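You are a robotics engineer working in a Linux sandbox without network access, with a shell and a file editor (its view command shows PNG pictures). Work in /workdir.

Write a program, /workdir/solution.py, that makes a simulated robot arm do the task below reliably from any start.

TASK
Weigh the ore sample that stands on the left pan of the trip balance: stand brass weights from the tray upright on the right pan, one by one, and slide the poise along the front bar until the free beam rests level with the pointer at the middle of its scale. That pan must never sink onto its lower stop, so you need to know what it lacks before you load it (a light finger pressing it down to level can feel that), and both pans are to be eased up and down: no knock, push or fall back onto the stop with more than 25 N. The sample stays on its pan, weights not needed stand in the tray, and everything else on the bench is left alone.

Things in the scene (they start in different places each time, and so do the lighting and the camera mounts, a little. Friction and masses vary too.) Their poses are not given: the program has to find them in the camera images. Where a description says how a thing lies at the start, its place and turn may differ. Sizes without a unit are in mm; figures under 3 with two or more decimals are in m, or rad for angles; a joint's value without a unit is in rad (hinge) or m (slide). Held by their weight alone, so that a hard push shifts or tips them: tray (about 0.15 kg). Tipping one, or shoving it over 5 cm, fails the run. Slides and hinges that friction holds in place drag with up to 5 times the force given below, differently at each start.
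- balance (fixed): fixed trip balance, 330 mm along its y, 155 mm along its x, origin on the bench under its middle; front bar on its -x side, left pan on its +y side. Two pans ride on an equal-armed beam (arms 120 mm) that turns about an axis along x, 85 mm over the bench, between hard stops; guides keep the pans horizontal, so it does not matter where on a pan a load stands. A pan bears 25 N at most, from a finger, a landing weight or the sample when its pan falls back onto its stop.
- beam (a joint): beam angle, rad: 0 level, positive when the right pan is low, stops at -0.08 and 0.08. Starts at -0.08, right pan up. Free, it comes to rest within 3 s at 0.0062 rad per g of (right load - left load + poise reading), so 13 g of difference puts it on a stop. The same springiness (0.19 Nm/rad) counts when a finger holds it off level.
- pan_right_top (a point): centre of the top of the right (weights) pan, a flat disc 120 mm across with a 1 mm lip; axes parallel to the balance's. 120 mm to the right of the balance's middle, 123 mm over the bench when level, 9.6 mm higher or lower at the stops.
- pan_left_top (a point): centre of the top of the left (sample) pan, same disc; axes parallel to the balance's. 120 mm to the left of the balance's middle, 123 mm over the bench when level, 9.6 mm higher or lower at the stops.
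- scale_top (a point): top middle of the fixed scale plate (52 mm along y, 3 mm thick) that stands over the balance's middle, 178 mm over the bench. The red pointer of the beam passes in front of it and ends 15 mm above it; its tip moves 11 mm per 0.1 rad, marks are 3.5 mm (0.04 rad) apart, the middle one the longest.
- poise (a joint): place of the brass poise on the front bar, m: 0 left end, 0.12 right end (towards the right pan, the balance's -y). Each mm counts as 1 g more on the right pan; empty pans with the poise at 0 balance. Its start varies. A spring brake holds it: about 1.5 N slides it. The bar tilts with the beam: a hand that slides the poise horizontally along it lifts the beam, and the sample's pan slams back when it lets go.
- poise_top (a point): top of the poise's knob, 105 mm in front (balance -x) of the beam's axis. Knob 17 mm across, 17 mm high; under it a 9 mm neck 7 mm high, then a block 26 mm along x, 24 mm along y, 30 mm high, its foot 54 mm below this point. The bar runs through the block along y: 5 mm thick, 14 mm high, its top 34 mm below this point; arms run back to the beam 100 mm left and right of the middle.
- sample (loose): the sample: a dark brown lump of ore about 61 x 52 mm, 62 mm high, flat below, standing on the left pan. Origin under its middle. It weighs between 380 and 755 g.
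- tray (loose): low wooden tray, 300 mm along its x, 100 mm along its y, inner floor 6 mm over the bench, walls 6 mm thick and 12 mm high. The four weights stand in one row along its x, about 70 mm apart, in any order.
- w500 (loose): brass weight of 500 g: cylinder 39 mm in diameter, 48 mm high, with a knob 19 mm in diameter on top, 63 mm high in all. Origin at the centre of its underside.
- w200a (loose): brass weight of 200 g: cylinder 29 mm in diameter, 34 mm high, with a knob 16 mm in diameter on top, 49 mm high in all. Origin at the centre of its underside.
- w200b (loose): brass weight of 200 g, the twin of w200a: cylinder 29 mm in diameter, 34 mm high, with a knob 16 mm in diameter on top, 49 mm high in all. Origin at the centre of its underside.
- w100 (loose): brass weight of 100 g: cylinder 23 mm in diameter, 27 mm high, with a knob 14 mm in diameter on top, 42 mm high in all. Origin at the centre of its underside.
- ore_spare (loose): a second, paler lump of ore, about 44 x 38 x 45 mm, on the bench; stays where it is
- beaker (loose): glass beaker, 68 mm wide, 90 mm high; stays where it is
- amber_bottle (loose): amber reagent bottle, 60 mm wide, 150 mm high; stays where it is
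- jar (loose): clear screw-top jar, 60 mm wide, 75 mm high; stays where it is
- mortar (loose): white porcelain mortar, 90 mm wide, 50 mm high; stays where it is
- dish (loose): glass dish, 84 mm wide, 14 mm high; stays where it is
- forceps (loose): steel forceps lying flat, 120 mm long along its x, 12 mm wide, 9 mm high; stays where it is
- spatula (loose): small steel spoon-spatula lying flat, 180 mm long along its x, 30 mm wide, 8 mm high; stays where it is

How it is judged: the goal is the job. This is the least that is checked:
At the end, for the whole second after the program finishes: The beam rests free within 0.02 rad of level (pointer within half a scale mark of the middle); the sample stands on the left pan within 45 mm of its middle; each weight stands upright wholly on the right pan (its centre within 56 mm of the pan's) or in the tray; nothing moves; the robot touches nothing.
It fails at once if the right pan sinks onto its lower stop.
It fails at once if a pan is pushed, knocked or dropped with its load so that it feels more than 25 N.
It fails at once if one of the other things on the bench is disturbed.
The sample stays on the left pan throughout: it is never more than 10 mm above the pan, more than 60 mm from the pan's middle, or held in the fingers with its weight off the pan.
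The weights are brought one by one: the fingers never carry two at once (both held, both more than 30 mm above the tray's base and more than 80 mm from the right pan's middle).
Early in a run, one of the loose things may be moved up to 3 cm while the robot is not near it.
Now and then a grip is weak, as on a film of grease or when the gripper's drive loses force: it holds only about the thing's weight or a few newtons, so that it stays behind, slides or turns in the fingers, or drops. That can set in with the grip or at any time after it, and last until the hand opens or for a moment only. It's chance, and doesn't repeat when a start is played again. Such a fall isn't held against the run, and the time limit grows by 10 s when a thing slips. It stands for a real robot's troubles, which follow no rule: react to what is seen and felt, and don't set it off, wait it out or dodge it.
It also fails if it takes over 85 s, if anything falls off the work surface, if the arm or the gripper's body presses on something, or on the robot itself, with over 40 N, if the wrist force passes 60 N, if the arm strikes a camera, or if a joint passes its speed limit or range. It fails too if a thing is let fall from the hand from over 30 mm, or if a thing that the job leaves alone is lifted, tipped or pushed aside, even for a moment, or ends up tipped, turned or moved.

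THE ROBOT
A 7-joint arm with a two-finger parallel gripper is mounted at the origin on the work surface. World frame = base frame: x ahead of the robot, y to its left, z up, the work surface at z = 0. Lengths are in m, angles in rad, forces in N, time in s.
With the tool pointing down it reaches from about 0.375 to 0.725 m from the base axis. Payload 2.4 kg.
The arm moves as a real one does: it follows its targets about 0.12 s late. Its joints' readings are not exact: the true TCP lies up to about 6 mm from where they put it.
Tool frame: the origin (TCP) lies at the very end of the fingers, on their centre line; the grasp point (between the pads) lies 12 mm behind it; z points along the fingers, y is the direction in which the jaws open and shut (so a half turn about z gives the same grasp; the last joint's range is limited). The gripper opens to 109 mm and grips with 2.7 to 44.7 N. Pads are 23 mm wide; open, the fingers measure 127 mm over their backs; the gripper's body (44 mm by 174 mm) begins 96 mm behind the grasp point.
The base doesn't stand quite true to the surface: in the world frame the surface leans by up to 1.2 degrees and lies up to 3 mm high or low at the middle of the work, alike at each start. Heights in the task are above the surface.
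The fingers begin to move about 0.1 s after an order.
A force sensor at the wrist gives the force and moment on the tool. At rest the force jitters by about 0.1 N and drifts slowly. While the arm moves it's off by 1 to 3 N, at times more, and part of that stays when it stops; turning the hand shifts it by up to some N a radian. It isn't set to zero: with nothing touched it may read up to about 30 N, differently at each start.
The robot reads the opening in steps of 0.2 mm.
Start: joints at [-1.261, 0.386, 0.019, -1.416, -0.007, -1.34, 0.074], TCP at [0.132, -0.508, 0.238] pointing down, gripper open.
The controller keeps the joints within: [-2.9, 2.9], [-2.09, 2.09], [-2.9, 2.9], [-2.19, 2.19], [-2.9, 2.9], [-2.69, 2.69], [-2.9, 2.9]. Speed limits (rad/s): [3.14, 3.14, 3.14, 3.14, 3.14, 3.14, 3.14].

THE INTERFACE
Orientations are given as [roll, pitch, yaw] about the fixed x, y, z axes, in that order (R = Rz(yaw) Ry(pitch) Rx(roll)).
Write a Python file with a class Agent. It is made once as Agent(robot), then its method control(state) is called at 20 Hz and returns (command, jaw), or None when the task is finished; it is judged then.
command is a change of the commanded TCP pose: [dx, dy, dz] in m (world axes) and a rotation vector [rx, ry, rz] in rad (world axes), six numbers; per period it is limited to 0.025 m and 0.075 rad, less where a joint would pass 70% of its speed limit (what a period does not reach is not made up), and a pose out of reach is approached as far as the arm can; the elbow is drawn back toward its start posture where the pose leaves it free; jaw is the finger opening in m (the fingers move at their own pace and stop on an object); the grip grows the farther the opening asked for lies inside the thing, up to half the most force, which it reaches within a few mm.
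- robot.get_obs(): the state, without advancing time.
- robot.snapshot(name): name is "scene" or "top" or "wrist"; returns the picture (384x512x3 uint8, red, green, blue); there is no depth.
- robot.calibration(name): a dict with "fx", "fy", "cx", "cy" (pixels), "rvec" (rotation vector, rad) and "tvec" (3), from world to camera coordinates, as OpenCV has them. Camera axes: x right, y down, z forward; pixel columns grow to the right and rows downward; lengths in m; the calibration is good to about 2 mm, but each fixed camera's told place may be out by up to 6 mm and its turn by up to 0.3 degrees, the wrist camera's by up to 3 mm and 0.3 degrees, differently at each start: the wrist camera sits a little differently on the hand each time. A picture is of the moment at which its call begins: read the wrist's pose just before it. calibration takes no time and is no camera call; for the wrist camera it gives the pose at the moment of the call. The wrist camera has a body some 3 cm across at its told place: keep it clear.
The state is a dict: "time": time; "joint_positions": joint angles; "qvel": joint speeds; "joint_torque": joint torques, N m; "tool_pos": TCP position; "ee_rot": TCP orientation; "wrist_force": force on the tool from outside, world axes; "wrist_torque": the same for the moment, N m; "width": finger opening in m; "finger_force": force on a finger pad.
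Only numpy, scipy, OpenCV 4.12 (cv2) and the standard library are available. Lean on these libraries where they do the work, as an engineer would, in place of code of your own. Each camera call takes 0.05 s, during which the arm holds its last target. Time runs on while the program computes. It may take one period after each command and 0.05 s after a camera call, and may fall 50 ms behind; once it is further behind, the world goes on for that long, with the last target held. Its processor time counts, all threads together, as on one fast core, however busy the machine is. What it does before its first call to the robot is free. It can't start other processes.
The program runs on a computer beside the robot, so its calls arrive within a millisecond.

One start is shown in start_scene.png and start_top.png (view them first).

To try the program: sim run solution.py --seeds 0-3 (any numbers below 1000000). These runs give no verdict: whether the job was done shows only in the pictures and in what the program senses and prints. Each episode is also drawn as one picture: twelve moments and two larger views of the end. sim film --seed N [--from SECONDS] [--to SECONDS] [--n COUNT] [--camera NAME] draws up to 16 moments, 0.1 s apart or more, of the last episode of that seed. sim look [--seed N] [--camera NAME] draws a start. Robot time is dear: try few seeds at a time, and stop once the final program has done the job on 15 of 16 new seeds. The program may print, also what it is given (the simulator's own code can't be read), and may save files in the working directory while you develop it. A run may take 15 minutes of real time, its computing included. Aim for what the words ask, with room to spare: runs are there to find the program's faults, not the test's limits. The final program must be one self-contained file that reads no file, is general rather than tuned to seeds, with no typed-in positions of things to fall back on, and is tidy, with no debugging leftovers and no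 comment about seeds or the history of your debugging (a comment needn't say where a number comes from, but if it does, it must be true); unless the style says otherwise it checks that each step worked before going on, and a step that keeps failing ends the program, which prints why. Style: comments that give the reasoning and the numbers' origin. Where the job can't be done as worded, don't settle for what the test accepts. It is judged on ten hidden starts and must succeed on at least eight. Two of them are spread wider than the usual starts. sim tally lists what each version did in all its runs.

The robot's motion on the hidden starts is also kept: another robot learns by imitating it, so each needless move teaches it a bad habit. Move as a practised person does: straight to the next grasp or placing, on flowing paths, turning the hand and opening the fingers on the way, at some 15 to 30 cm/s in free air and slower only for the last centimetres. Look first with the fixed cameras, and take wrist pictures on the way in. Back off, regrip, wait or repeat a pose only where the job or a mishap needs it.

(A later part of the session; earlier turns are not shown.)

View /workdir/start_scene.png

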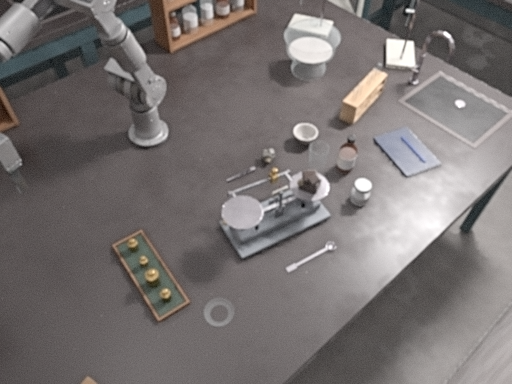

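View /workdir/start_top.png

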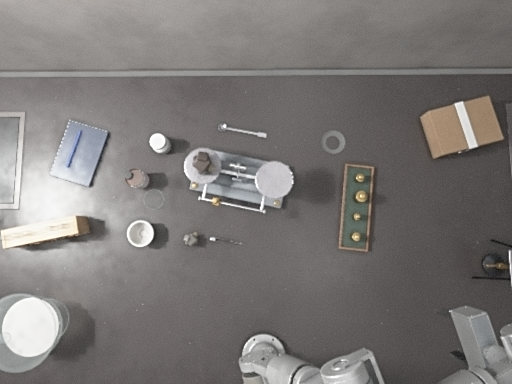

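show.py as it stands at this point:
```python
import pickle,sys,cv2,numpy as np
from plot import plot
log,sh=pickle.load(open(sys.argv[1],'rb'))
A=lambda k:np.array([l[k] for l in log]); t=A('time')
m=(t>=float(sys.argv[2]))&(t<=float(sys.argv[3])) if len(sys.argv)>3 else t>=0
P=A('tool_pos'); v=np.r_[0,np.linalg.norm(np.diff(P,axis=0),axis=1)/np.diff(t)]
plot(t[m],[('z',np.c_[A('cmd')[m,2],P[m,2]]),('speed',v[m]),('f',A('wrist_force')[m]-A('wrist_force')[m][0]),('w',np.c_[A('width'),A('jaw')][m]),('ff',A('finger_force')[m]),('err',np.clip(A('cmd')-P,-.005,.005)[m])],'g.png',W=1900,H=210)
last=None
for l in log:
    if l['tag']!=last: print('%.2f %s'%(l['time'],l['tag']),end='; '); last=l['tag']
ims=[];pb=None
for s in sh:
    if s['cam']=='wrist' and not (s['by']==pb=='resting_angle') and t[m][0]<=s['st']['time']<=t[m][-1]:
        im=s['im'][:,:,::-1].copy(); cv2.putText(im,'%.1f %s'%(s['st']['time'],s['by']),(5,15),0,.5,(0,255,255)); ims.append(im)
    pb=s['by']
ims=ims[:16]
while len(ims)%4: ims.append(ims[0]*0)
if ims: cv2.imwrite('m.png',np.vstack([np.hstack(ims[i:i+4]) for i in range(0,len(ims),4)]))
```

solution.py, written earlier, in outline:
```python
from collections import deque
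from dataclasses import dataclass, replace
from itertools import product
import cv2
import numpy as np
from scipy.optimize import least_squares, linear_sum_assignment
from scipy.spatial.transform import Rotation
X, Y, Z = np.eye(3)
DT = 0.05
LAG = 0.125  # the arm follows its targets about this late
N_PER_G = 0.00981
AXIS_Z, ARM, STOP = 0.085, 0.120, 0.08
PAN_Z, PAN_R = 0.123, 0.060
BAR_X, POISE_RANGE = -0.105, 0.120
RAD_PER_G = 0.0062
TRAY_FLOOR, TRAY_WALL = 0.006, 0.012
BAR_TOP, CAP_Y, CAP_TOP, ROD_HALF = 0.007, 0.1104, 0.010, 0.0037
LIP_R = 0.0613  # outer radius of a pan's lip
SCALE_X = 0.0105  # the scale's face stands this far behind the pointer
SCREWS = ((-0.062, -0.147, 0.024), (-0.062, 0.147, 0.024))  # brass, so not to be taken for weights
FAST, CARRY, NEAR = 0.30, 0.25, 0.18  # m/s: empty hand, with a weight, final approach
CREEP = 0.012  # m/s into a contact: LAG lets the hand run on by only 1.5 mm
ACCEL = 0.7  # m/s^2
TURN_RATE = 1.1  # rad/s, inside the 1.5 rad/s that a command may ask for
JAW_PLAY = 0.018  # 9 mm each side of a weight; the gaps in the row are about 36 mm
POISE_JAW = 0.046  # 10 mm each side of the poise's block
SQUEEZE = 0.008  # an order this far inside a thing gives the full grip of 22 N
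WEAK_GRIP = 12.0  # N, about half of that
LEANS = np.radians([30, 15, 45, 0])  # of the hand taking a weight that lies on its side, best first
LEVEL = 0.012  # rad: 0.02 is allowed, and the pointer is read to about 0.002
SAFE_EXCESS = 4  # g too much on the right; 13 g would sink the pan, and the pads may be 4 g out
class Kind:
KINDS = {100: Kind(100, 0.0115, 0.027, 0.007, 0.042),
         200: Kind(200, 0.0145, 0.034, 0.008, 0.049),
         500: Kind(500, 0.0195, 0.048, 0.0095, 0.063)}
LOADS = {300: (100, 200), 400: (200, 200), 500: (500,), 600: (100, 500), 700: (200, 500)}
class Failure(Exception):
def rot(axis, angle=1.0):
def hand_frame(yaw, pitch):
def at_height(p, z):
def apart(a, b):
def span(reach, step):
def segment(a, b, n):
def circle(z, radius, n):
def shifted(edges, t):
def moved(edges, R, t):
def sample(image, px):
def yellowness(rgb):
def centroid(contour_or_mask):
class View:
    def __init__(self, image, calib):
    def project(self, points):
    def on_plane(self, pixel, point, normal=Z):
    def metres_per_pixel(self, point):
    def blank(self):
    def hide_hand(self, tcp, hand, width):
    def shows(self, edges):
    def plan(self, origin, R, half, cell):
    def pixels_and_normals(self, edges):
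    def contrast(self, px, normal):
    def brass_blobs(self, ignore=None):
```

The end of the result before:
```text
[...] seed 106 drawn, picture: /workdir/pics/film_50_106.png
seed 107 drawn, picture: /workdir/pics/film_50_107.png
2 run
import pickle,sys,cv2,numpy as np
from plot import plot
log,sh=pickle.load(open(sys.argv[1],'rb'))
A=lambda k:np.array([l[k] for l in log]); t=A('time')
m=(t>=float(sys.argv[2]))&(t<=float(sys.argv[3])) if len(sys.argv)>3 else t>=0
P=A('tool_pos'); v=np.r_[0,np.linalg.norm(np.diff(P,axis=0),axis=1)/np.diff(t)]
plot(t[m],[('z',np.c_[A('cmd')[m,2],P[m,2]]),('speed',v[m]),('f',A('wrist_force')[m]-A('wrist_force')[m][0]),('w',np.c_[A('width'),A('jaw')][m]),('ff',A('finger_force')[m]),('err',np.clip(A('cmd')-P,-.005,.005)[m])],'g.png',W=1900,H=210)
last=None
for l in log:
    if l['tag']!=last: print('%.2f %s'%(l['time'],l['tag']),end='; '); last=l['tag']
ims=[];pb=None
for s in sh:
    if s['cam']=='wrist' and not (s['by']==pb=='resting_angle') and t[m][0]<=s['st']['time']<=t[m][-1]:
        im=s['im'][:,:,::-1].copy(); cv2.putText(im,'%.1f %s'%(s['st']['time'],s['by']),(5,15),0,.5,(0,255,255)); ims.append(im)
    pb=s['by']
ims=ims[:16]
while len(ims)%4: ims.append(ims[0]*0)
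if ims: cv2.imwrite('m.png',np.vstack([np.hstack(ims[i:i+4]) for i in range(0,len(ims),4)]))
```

```bash
cd /workdir && cat lib.py wrap.txt; cat > c5.py <<'E'
from lib import *
import solution as S
rows=[]
for f in sorted(glob.glob('d/r_[ch]_*.pkl')):
  log,sh=pickle.load(open(f,'rb'))
  ss=[s for s in sh if s['by']=='read_beam']
  if not ss: continue
  print(f,len(ss),ss[-1].keys())
  rows.append(cv2.resize(ss[-1]['im'][150:280,20:120,::-1],None,fx=3.5,fy=3.5,interpolation=cv2.INTER_CUBIC))
while len(rows)%5: rows.append(rows[0]*0)
cv2.imwrite('o.png',np.vstack([np.hstack(rows[i:i+5]) for i in range(0,len(rows),5)]))
E
python3 c5.py; python3 show.py d/r_h_0047.pkl 3 7.5
```

View /workdir/o.png

View /workdir/g.png

```text
import pickle,glob,sys
from solution import *
np.set_printoptions(precision=4,suppress=True,linewidth=170)
def pose(st): return st['tool_pos'],Rotation.from_euler('xyz',st['ee_rot']).as_matrix()
def mk(s):
    v=View(s['im'],dict(rvec=rotvec(s['R']),tvec=-s['R']@s['eye'],fx=s['f'][0],fy=s['f'][1],cx=s['c'][0],cy=s['c'][1]))
    if s['cam']=='wrist': v.hide_hand(*pose(s['st']),s['st']['width'])
    return v
def draw(v,e,k=2):
    im=cv2.resize(v.image[:,:,::-1],None,fx=k,fy=k,interpolation=cv2.INTER_CUBIC)
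    for p in v.project(e[:,:3]): cv2.circle(im,tuple(((p+.5)*k-.5).round().astype(int).tolist()),1,(0,0,255),-1)
    return im
def rotvec(m): return Rotation.from_matrix(m).as_rotvec()


import pickle, os, sys, time as _t
_Agent = Agent
class Agent(_Agent):
    def __init__(s, robot):
        s.log=[]; s.shots=[]; super().__init__(robot)
    def where(s):
        g=s.job; n=[]
        while g is not None and hasattr(g,'gi_code'): n.append(g.gi_code.co_name); g=g.gi_yieldfrom
        return '/'.join(n[1:])
    def look(s, camera="wrist", hide_hand=True):
        v=super().look(camera,hide_hand)
        import copy
        s.shots.append(dict(cam=camera,im=v.image,R=v.R,eye=v.eye,f=v.f,c=v.c,st=s.state,by=sys._getframe(1).f_code.co_name,
            bal=dict(vars(s.balance)) if s.balance else None,off=s.lens_offset))
        return v
    def control(s, st):
        try: r=super().control(st)
        except Exception:
            import traceback; traceback.print_exc(file=sys.stdout); r=None
        s.log.append(dict(st,cmd=s.pos.copy(),jaw=s.jaw,tag=s.where()))
        big=np.linalg.norm(st['wrist_force']-s.log[0]['wrist_force'])>30
        if big: print('  BIG FORCE',st['time'],s.where())
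        if r is None or big or st['time']>84:
            name='d/r_%s_%04d.pkl'%(TAG,int(abs(s.log[0]['wrist_force'][0])*100))
            print(name,'lens',(s.lens_offset*1e3).round(1)); pickle.dump((s.log,s.shots),open(name,'wb')); return None
        return r
d/r_c_0013.pkl 9 dict_keys(['cam', 'im', 'R', 'eye', 'f', 'c', 'st', 'by', 'bal', 'off'])
d/r_c_0182.pkl 7 dict_keys(['cam', 'im', 'R', 'eye', 'f', 'c', 'st', 'by', 'bal', 'off'])
d/r_c_0208.pkl 10 dict_keys(['cam', 'im', 'R', 'eye', 'f', 'c', 'st', 'by', 'bal', 'off'])
d/r_c_0248.pkl 10 dict_keys(['cam', 'im', 'R', 'eye', 'f', 'c', 'st', 'by', 'bal', 'off'])
d/r_c_0298.pkl 9 dict_keys(['cam', 'im', 'R', 'eye', 'f', 'c', 'st', 'by', 'bal', 'off'])
d/r_c_0391.pkl 8 dict_keys(['cam', 'im', 'R', 'eye', 'f', 'c', 'st', 'by', 'bal', 'off'])
d/r_c_0482.pkl 4 dict_keys(['cam', 'im', 'R', 'eye', 'f', 'c', 'st', 'by', 'bal', 'off'])
d/r_c_0584.pkl 11 dict_keys(['cam', 'im', 'R', 'eye', 'f', 'c', 'st', 'by', 'bal', 'off'])
d/r_h_0047.pkl 12 dict_keys(['cam', 'im', 'R', 'eye', 'f', 'c', 'st', 'by', 'bal', 'off'])
d/r_h_0074.pkl 30 dict_keys(['cam', 'im', 'R', 'eye', 'f', 'c', 'st', 'by', 'bal', 'off'])
0.00 weigh/glide; 3.60 weigh/touch_down/touch_down; 4.30 weigh/touch_down/touch_down/wait; 4.45 weigh/glide; 5.05 weigh/wait; 5.70 weigh/glide; 6.45 make_room/come_over_poise/glide; 7.60 make_room/slide_poise/slide_poise/glide; 8.30 make_room/slide_poise/slide_poise/wait; 8.50 make_room/slide_poise/slide_poise/grip/wait; 8.70 make_room/slide_poise/slide_poise/grip; 8.85 make_room/slide_poise/slide_poise; 11.20 make_room/slide_poise/slide_poise/let_go; 11.45 make_room/glide; 12.00 bring/come_over_weight/glide; 13.80 bring/grasp/glide; 14.65 bring/grasp/wait; 14.75 bring/grasp/grip/wait; 14.95 bring/grasp/grip; 15.10 bring/carry/glide; 17.00 bring/carry/set_down/glide; 17.35 bring/carry/set_down/touch_down/touch_down; 18.05 bring/carry/set_down/touch_down/touch_down/wait; 18.20 bring/carry/set_down/let_go; 18.45 bring/carry/glide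; 18.75 bring/come_over_weight/glide; 20.30 bring/grasp/glide; 21.15 bring/grasp/wait; 21.25 bring/grasp/grip/wait; 21.45 bring/grasp/grip; 21.60 bring/carry/glide; 23.40 bring/carry/set_down/glide; 23.75 bring/carry/set_down/touch_down/touch_down; 24.45 bring/carry/set_down/touch_down/touch_down/wait; 24.60 bring/carry/set_down/let_go; 24.85 bring/carry/glide; 25.15 level_beam/read_beam/glide; 26.35 level_beam/read_beam/wait; 27.10 level_beam/slide_poise/slide_poise/glide; 28.10 level_beam/slide_poise/slide_poise/wait; 28.30 level_beam/slide_poise/slide_poise/grip/wait; 28.50 level_beam/slide_poise/slide_poise/grip; 28.65 level_beam/slide_poise/slide_poise; 30.65 level_beam/slide_poise/slide_poise/let_go; 30.90 level_beam/read_beam/glide; 31.75 level_beam/read_beam/wait; 33.30 ;
```

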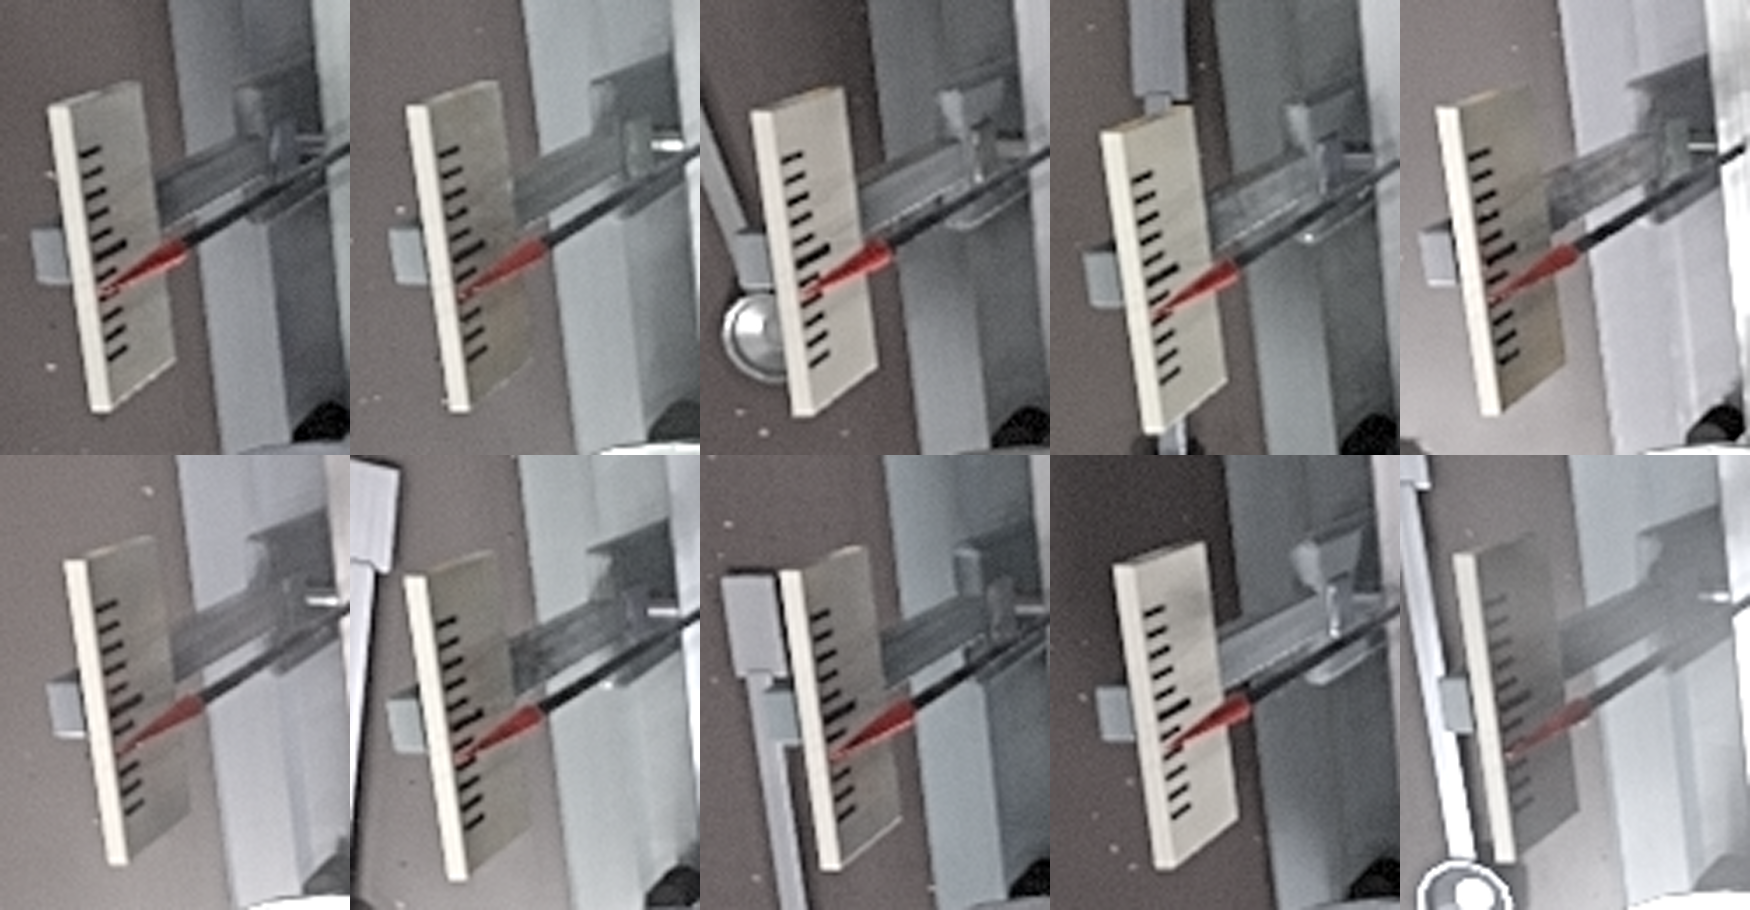

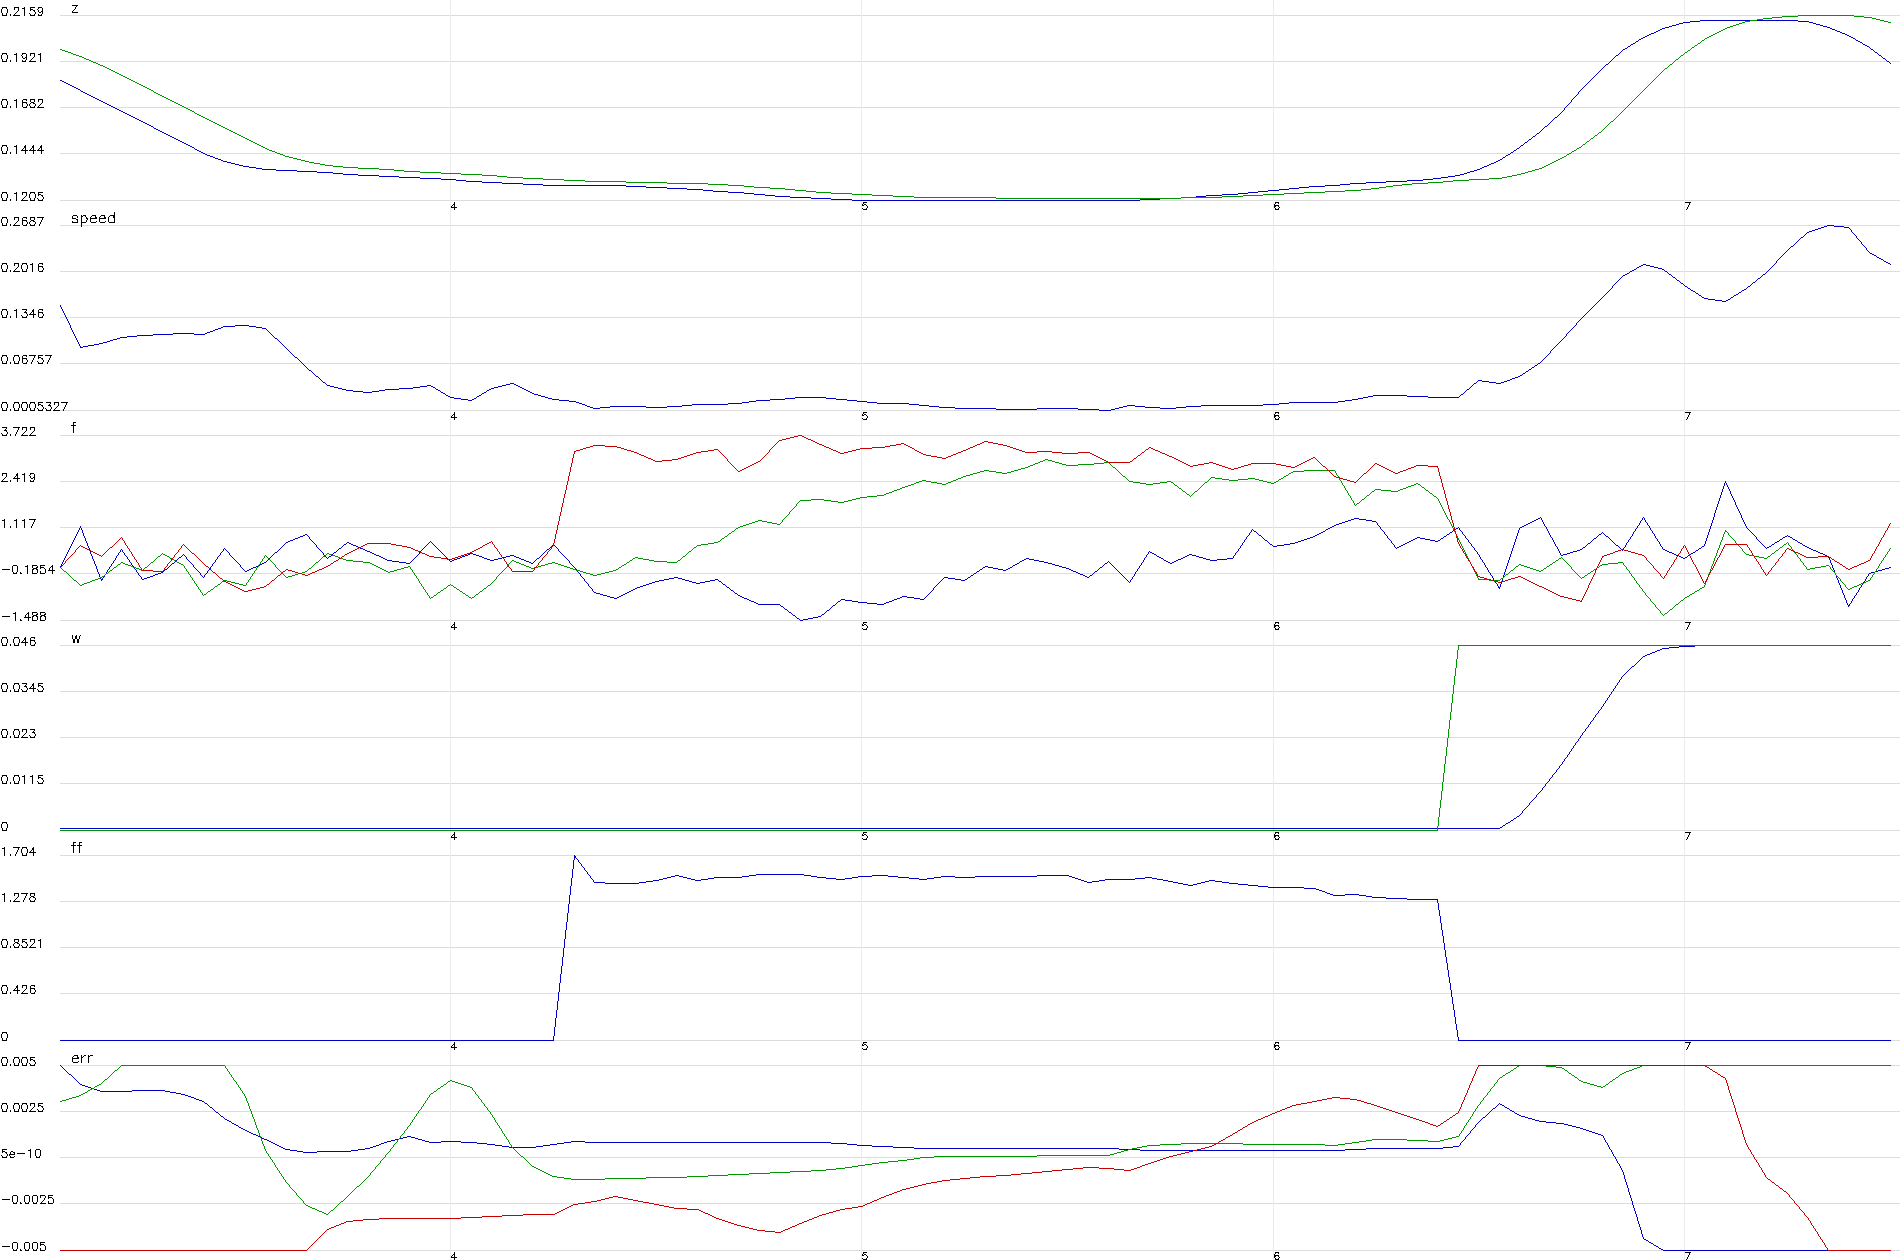

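```bash
cd /workdir && cat > c6.py <<'E'
from lib import *
for f in sorted(glob.glob('d/r_[ceh]_*.pkl')):
  log,sh=pickle.load(open(f,'rb'))
  L=[l for l in log if l['tag']=='weigh/wait']
  i=log.index(L[-1]) if False else max(k for k,l in enumerate(log) if l['tag']=='weigh/wait')
  ff=np.array([l['finger_force'] for l in log[i-14:i+2]])*2/N_PER_G
  z=np.array([l['tool_pos'][2] for l in log[i-14:i+2]])
  print(f,(ff-ff[-4:].mean()).round(0),'| m4 %.1f med10 %.1f med8 %.1f'%(ff[-4:].mean(),np.median(ff[-10:])-ff[-4:].mean(),np.median(ff[-8:])-ff[-4:].mean()),((z[-10]-z[-1])*1e3).round(2))
E
python3 c6.py
cat > c7.py <<'E'
from lib import *
def parts(view, balance):
    cell = 0.0002
    y, z = np.meshgrid(-span(0.030, cell), 0.167 - span(0.019, cell))
    plane = balance.origin + np.stack([np.full_like(y, SCALE_X), y, z], axis=-1) @ balance.R.T
    face = sample(view.image, view.project(plane))[..., 0].astype(np.float32)
    marks = np.zeros_like(face)
    for i in range(-5, 6):
        half, foot = (0.0009, 0.167) if i == 0 else (0.0006, 0.1715)
        marks[(np.abs(y - i * 0.0035) < half) & (z > foot) & (z < 0.1775)] = -1
    left, above = 40, 35
    template = cv2.GaussianBlur(marks, (0, 0), 2)[above:-55, left:-left]
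    _, quality, _, (col, row) = cv2.minMaxLoc(cv2.matchTemplate(face, template, cv2.TM_CCOEFF_NORMED))
    tip = view.project(balance.point(0, 0, 0.180)).astype(int)
    corner = np.maximum(tip - 35, 0)
    rgb = view.smooth[corner[1]:tip[1] + 35, corner[0]:tip[0] + 35]
    r=(rgb[..., 0] - rgb[..., 1:].max(axis=2)) / (rgb[..., 0] + 20)
    red = np.clip(r - 0.2, 0, 0.2)
    return round(quality,2),left-col,above-row,round(float(red.sum()),1),r.max().round(2),np.percentile(r,90).round(2),face
ims=[]
for f in sorted(glob.glob('d/r_[ch]_*.pkl')):
  log,sh=pickle.load(open(f,'rb'))
  ss=[s for s in sh if s['by']=='read_beam']
  for s in (ss[0],ss[-1]):
    *p,face=parts(mk(s),Balance(**s['bal'])); print(f,p,read_pointer(mk(s),Balance(**s['bal'])))
  ims.append(face)
cv2.imwrite('o.png',np.vstack([np.hstack(ims[i:i+5]) for i in (0,5)]))
E
python3 c7.py
```

View /workdir/o.png

```text
d/r_c_0013.pkl [ 3.  2.  4.  1. -6. -4. -2. -1. -1. -1. -1. -1. -0. -0.  1.  0.] | m4 418.5 med10 -0.8 med8 -0.6 0.43
d/r_c_0182.pkl [ 2.  2.  4. -0. -7. -3. -1. -1. -0. -0. -0. -0. -0. -0.  0.  0.] | m4 583.6 med10 -0.2 med8 -0.1 0.43
d/r_c_0208.pkl [ 3.  2.  5.  1. -6. -5. -1. -0. -0.  0.  0. -0. -0.  0.  0. -0.] | m4 467.1 med10 -0.0 med8 0.0 0.28
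d/r_c_0248.pkl [ 5.  3.  6.  2. -5. -4. -1. -0. -0.  0.  0.  0.  0. -0. -0.  0.] | m4 335.3 med10 -0.0 med8 0.0 0.29
d/r_c_0298.pkl [ 1.  1.  4. -2. -8. -2. -1. -0.  0.  0.  0.  0.  2.  1.  1. -3.] | m4 661.8 med10 0.2 med8 0.3 0.68
d/r_c_0391.pkl [ 7.  9. 11.  6. -1.  5.  5.  4.  8.  6.  7.  6. -5. -1.  2.  4.] | m4 402.9 med10 4.6 med8 4.9 0.35
d/r_c_0482.pkl [-1. -1.  2. -2. -9. -7. -2. -1. -1. -1. -1. -0. -0. -0.  0.  0.] | m4 639.1 med10 -0.6 med8 -0.4 0.4
d/r_c_0584.pkl [ 3.  3.  5.  1. -6. -4. -1. -0. -0. -0. -0. -0. -0.  0.  0.  0.] | m4 536.7 med10 -0.1 med8 -0.0 0.24
d/r_e_0013.pkl [ 3.  2.  4.  0. -6. -5. -2. -1. -1. -1. -1. -1. -0. -0.  1. -0.] | m4 418.6 med10 -0.9 med8 -0.6 0.43
d/r_e_0182.pkl [ 2.  2.  4. -0. -7. -3. -1. -1. -1. -0. -0. -0. -0. -0.  0.  0.] | m4 583.7 med10 -0.2 med8 -0.1 0.43
d/r_e_0248.pkl [ 5.  3.  6.  2. -5. -4. -1. -0. -0.  0.  0.  0.  0. -0. -0.  0.] | m4 335.3 med10 -0.0 med8 0.0 0.29
d/r_e_0298.pkl [ 1.  1.  4. -2. -8. -2. -1. -0.  0.  0.  0.  0.  2.  1.  1. -3.] | m4 661.8 med10 0.2 med8 0.3 0.68
d/r_e_0391.pkl [10.  9. 11.  6. -1.  4.  4.  2.  6.  6.  6.  6. -4. -1.  2.  3.] | m4 403.1 med10 3.8 med8 4.7 0.37
d/r_e_0584.pkl [ 3.  3.  5.  1. -6. -4. -1. -0. -0. -0. -0. -0. -0.  0.  0.  0.] | m4 536.7 med10 -0.1 med8 -0.0 0.24
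d/r_h_0047.pkl [ 0.  5.  8.  4.  0.  5.  4.  6.  6.  7.  7.  7. -5.  0. -0.  5.] | m4 301.3 med10 5.3 med8 5.3 0.33
d/r_h_0074.pkl [ 6.  6.  8.  3. -4.  1.  2.  3.  3.  3.  3.  3. -2.  2. -0.  0.] | m4 499.9 med10 2.6 med8 2.7 0.31
d/r_c_0013.pkl [0.85, -1, 3, 15.8, np.float32(0.54), np.float32(0.06)] -0.012793563336904677
d/r_c_0013.pkl [0.84, 2, -4, 15.4, np.float32(0.55), np.float32(0.06)] -0.002029986139921795
d/r_c_0182.pkl [0.82, 1, 3, 13.6, np.float32(0.42), np.float32(0.05)] -0.013844399117309546
d/r_c_0182.pkl [0.84, 2, -5, 13.9, np.float32(0.42), np.float32(0.05)] -0.0008812969565106833
d/r_c_0208.pkl [0.9, 5, -3, 20.2, np.float32(0.59), np.float32(0.06)] 0.007234296393181343
d/r_c_0208.pkl [0.9, 3, -2, 21.9, np.float32(0.58), np.float32(0.07)] 0.0022622880822232337
d/r_c_0248.pkl [0.88, 4, 3, 13.8, np.float32(0.53), np.float32(0.06)] 0.007061866051709852
d/r_c_0248.pkl [0.89, 4, -1, 13.9, np.float32(0.52), np.float32(0.05)] 0.004621871928642172
d/r_c_0298.pkl [0.84, -2, 4, 14.5, np.float32(0.45), np.float32(0.07)] -0.016617542545102525
d/r_c_0298.pkl [0.82, 0, -5, 13.9, np.float32(0.47), np.float32(0.06)] -0.0035087835461857743
d/r_c_0391.pkl [0.84, -1, -5, 5.5, np.float32(0.32), np.float32(0.05)] -0.01853073950760751
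d/r_c_0391.pkl [0.84, 1, -6, 5.9, np.float32(0.34), np.float32(0.06)] -0.004753237815373745
d/r_c_0482.pkl [0.85, 1, 0, 14.5, np.float32(0.48), np.float32(0.05)] 0.006159500435813132
d/r_c_0482.pkl [0.84, 1, -5, 12.8, np.float32(0.45), np.float32(0.04)] 0.007668715789648335
d/r_c_0584.pkl [0.85, -6, 17, 17.4, np.float32(0.49), np.float32(0.06)] -0.024385287730016896
d/r_c_0584.pkl [0.8, 3, -7, 16.8, np.float32(0.5), np.float32(0.06)] -0.0023428180967273037
d/r_h_0047.pkl [0.84, 3, 6, 13.4, np.float32(0.5), np.float32(0.06)] -0.04321714680203886
d/r_h_0047.pkl [0.85, 3, 1, 14.1, np.float32(0.5), np.float32(0.06)] 0.0021282042047385042
d/r_h_0074.pkl [0.68, 0, -13, 0.0, np.float32(0.17), np.float32(0.02)] None
d/r_h_0074.pkl [0.69, 0, -12, 0.0, np.float32(0.2), np.float32(0.02)] None
[ WARN:0@1.775] global loadsave.cpp:1063 imwrite_ Unsupported depth image for selected encoder is fallbacked to CV_8U.
```

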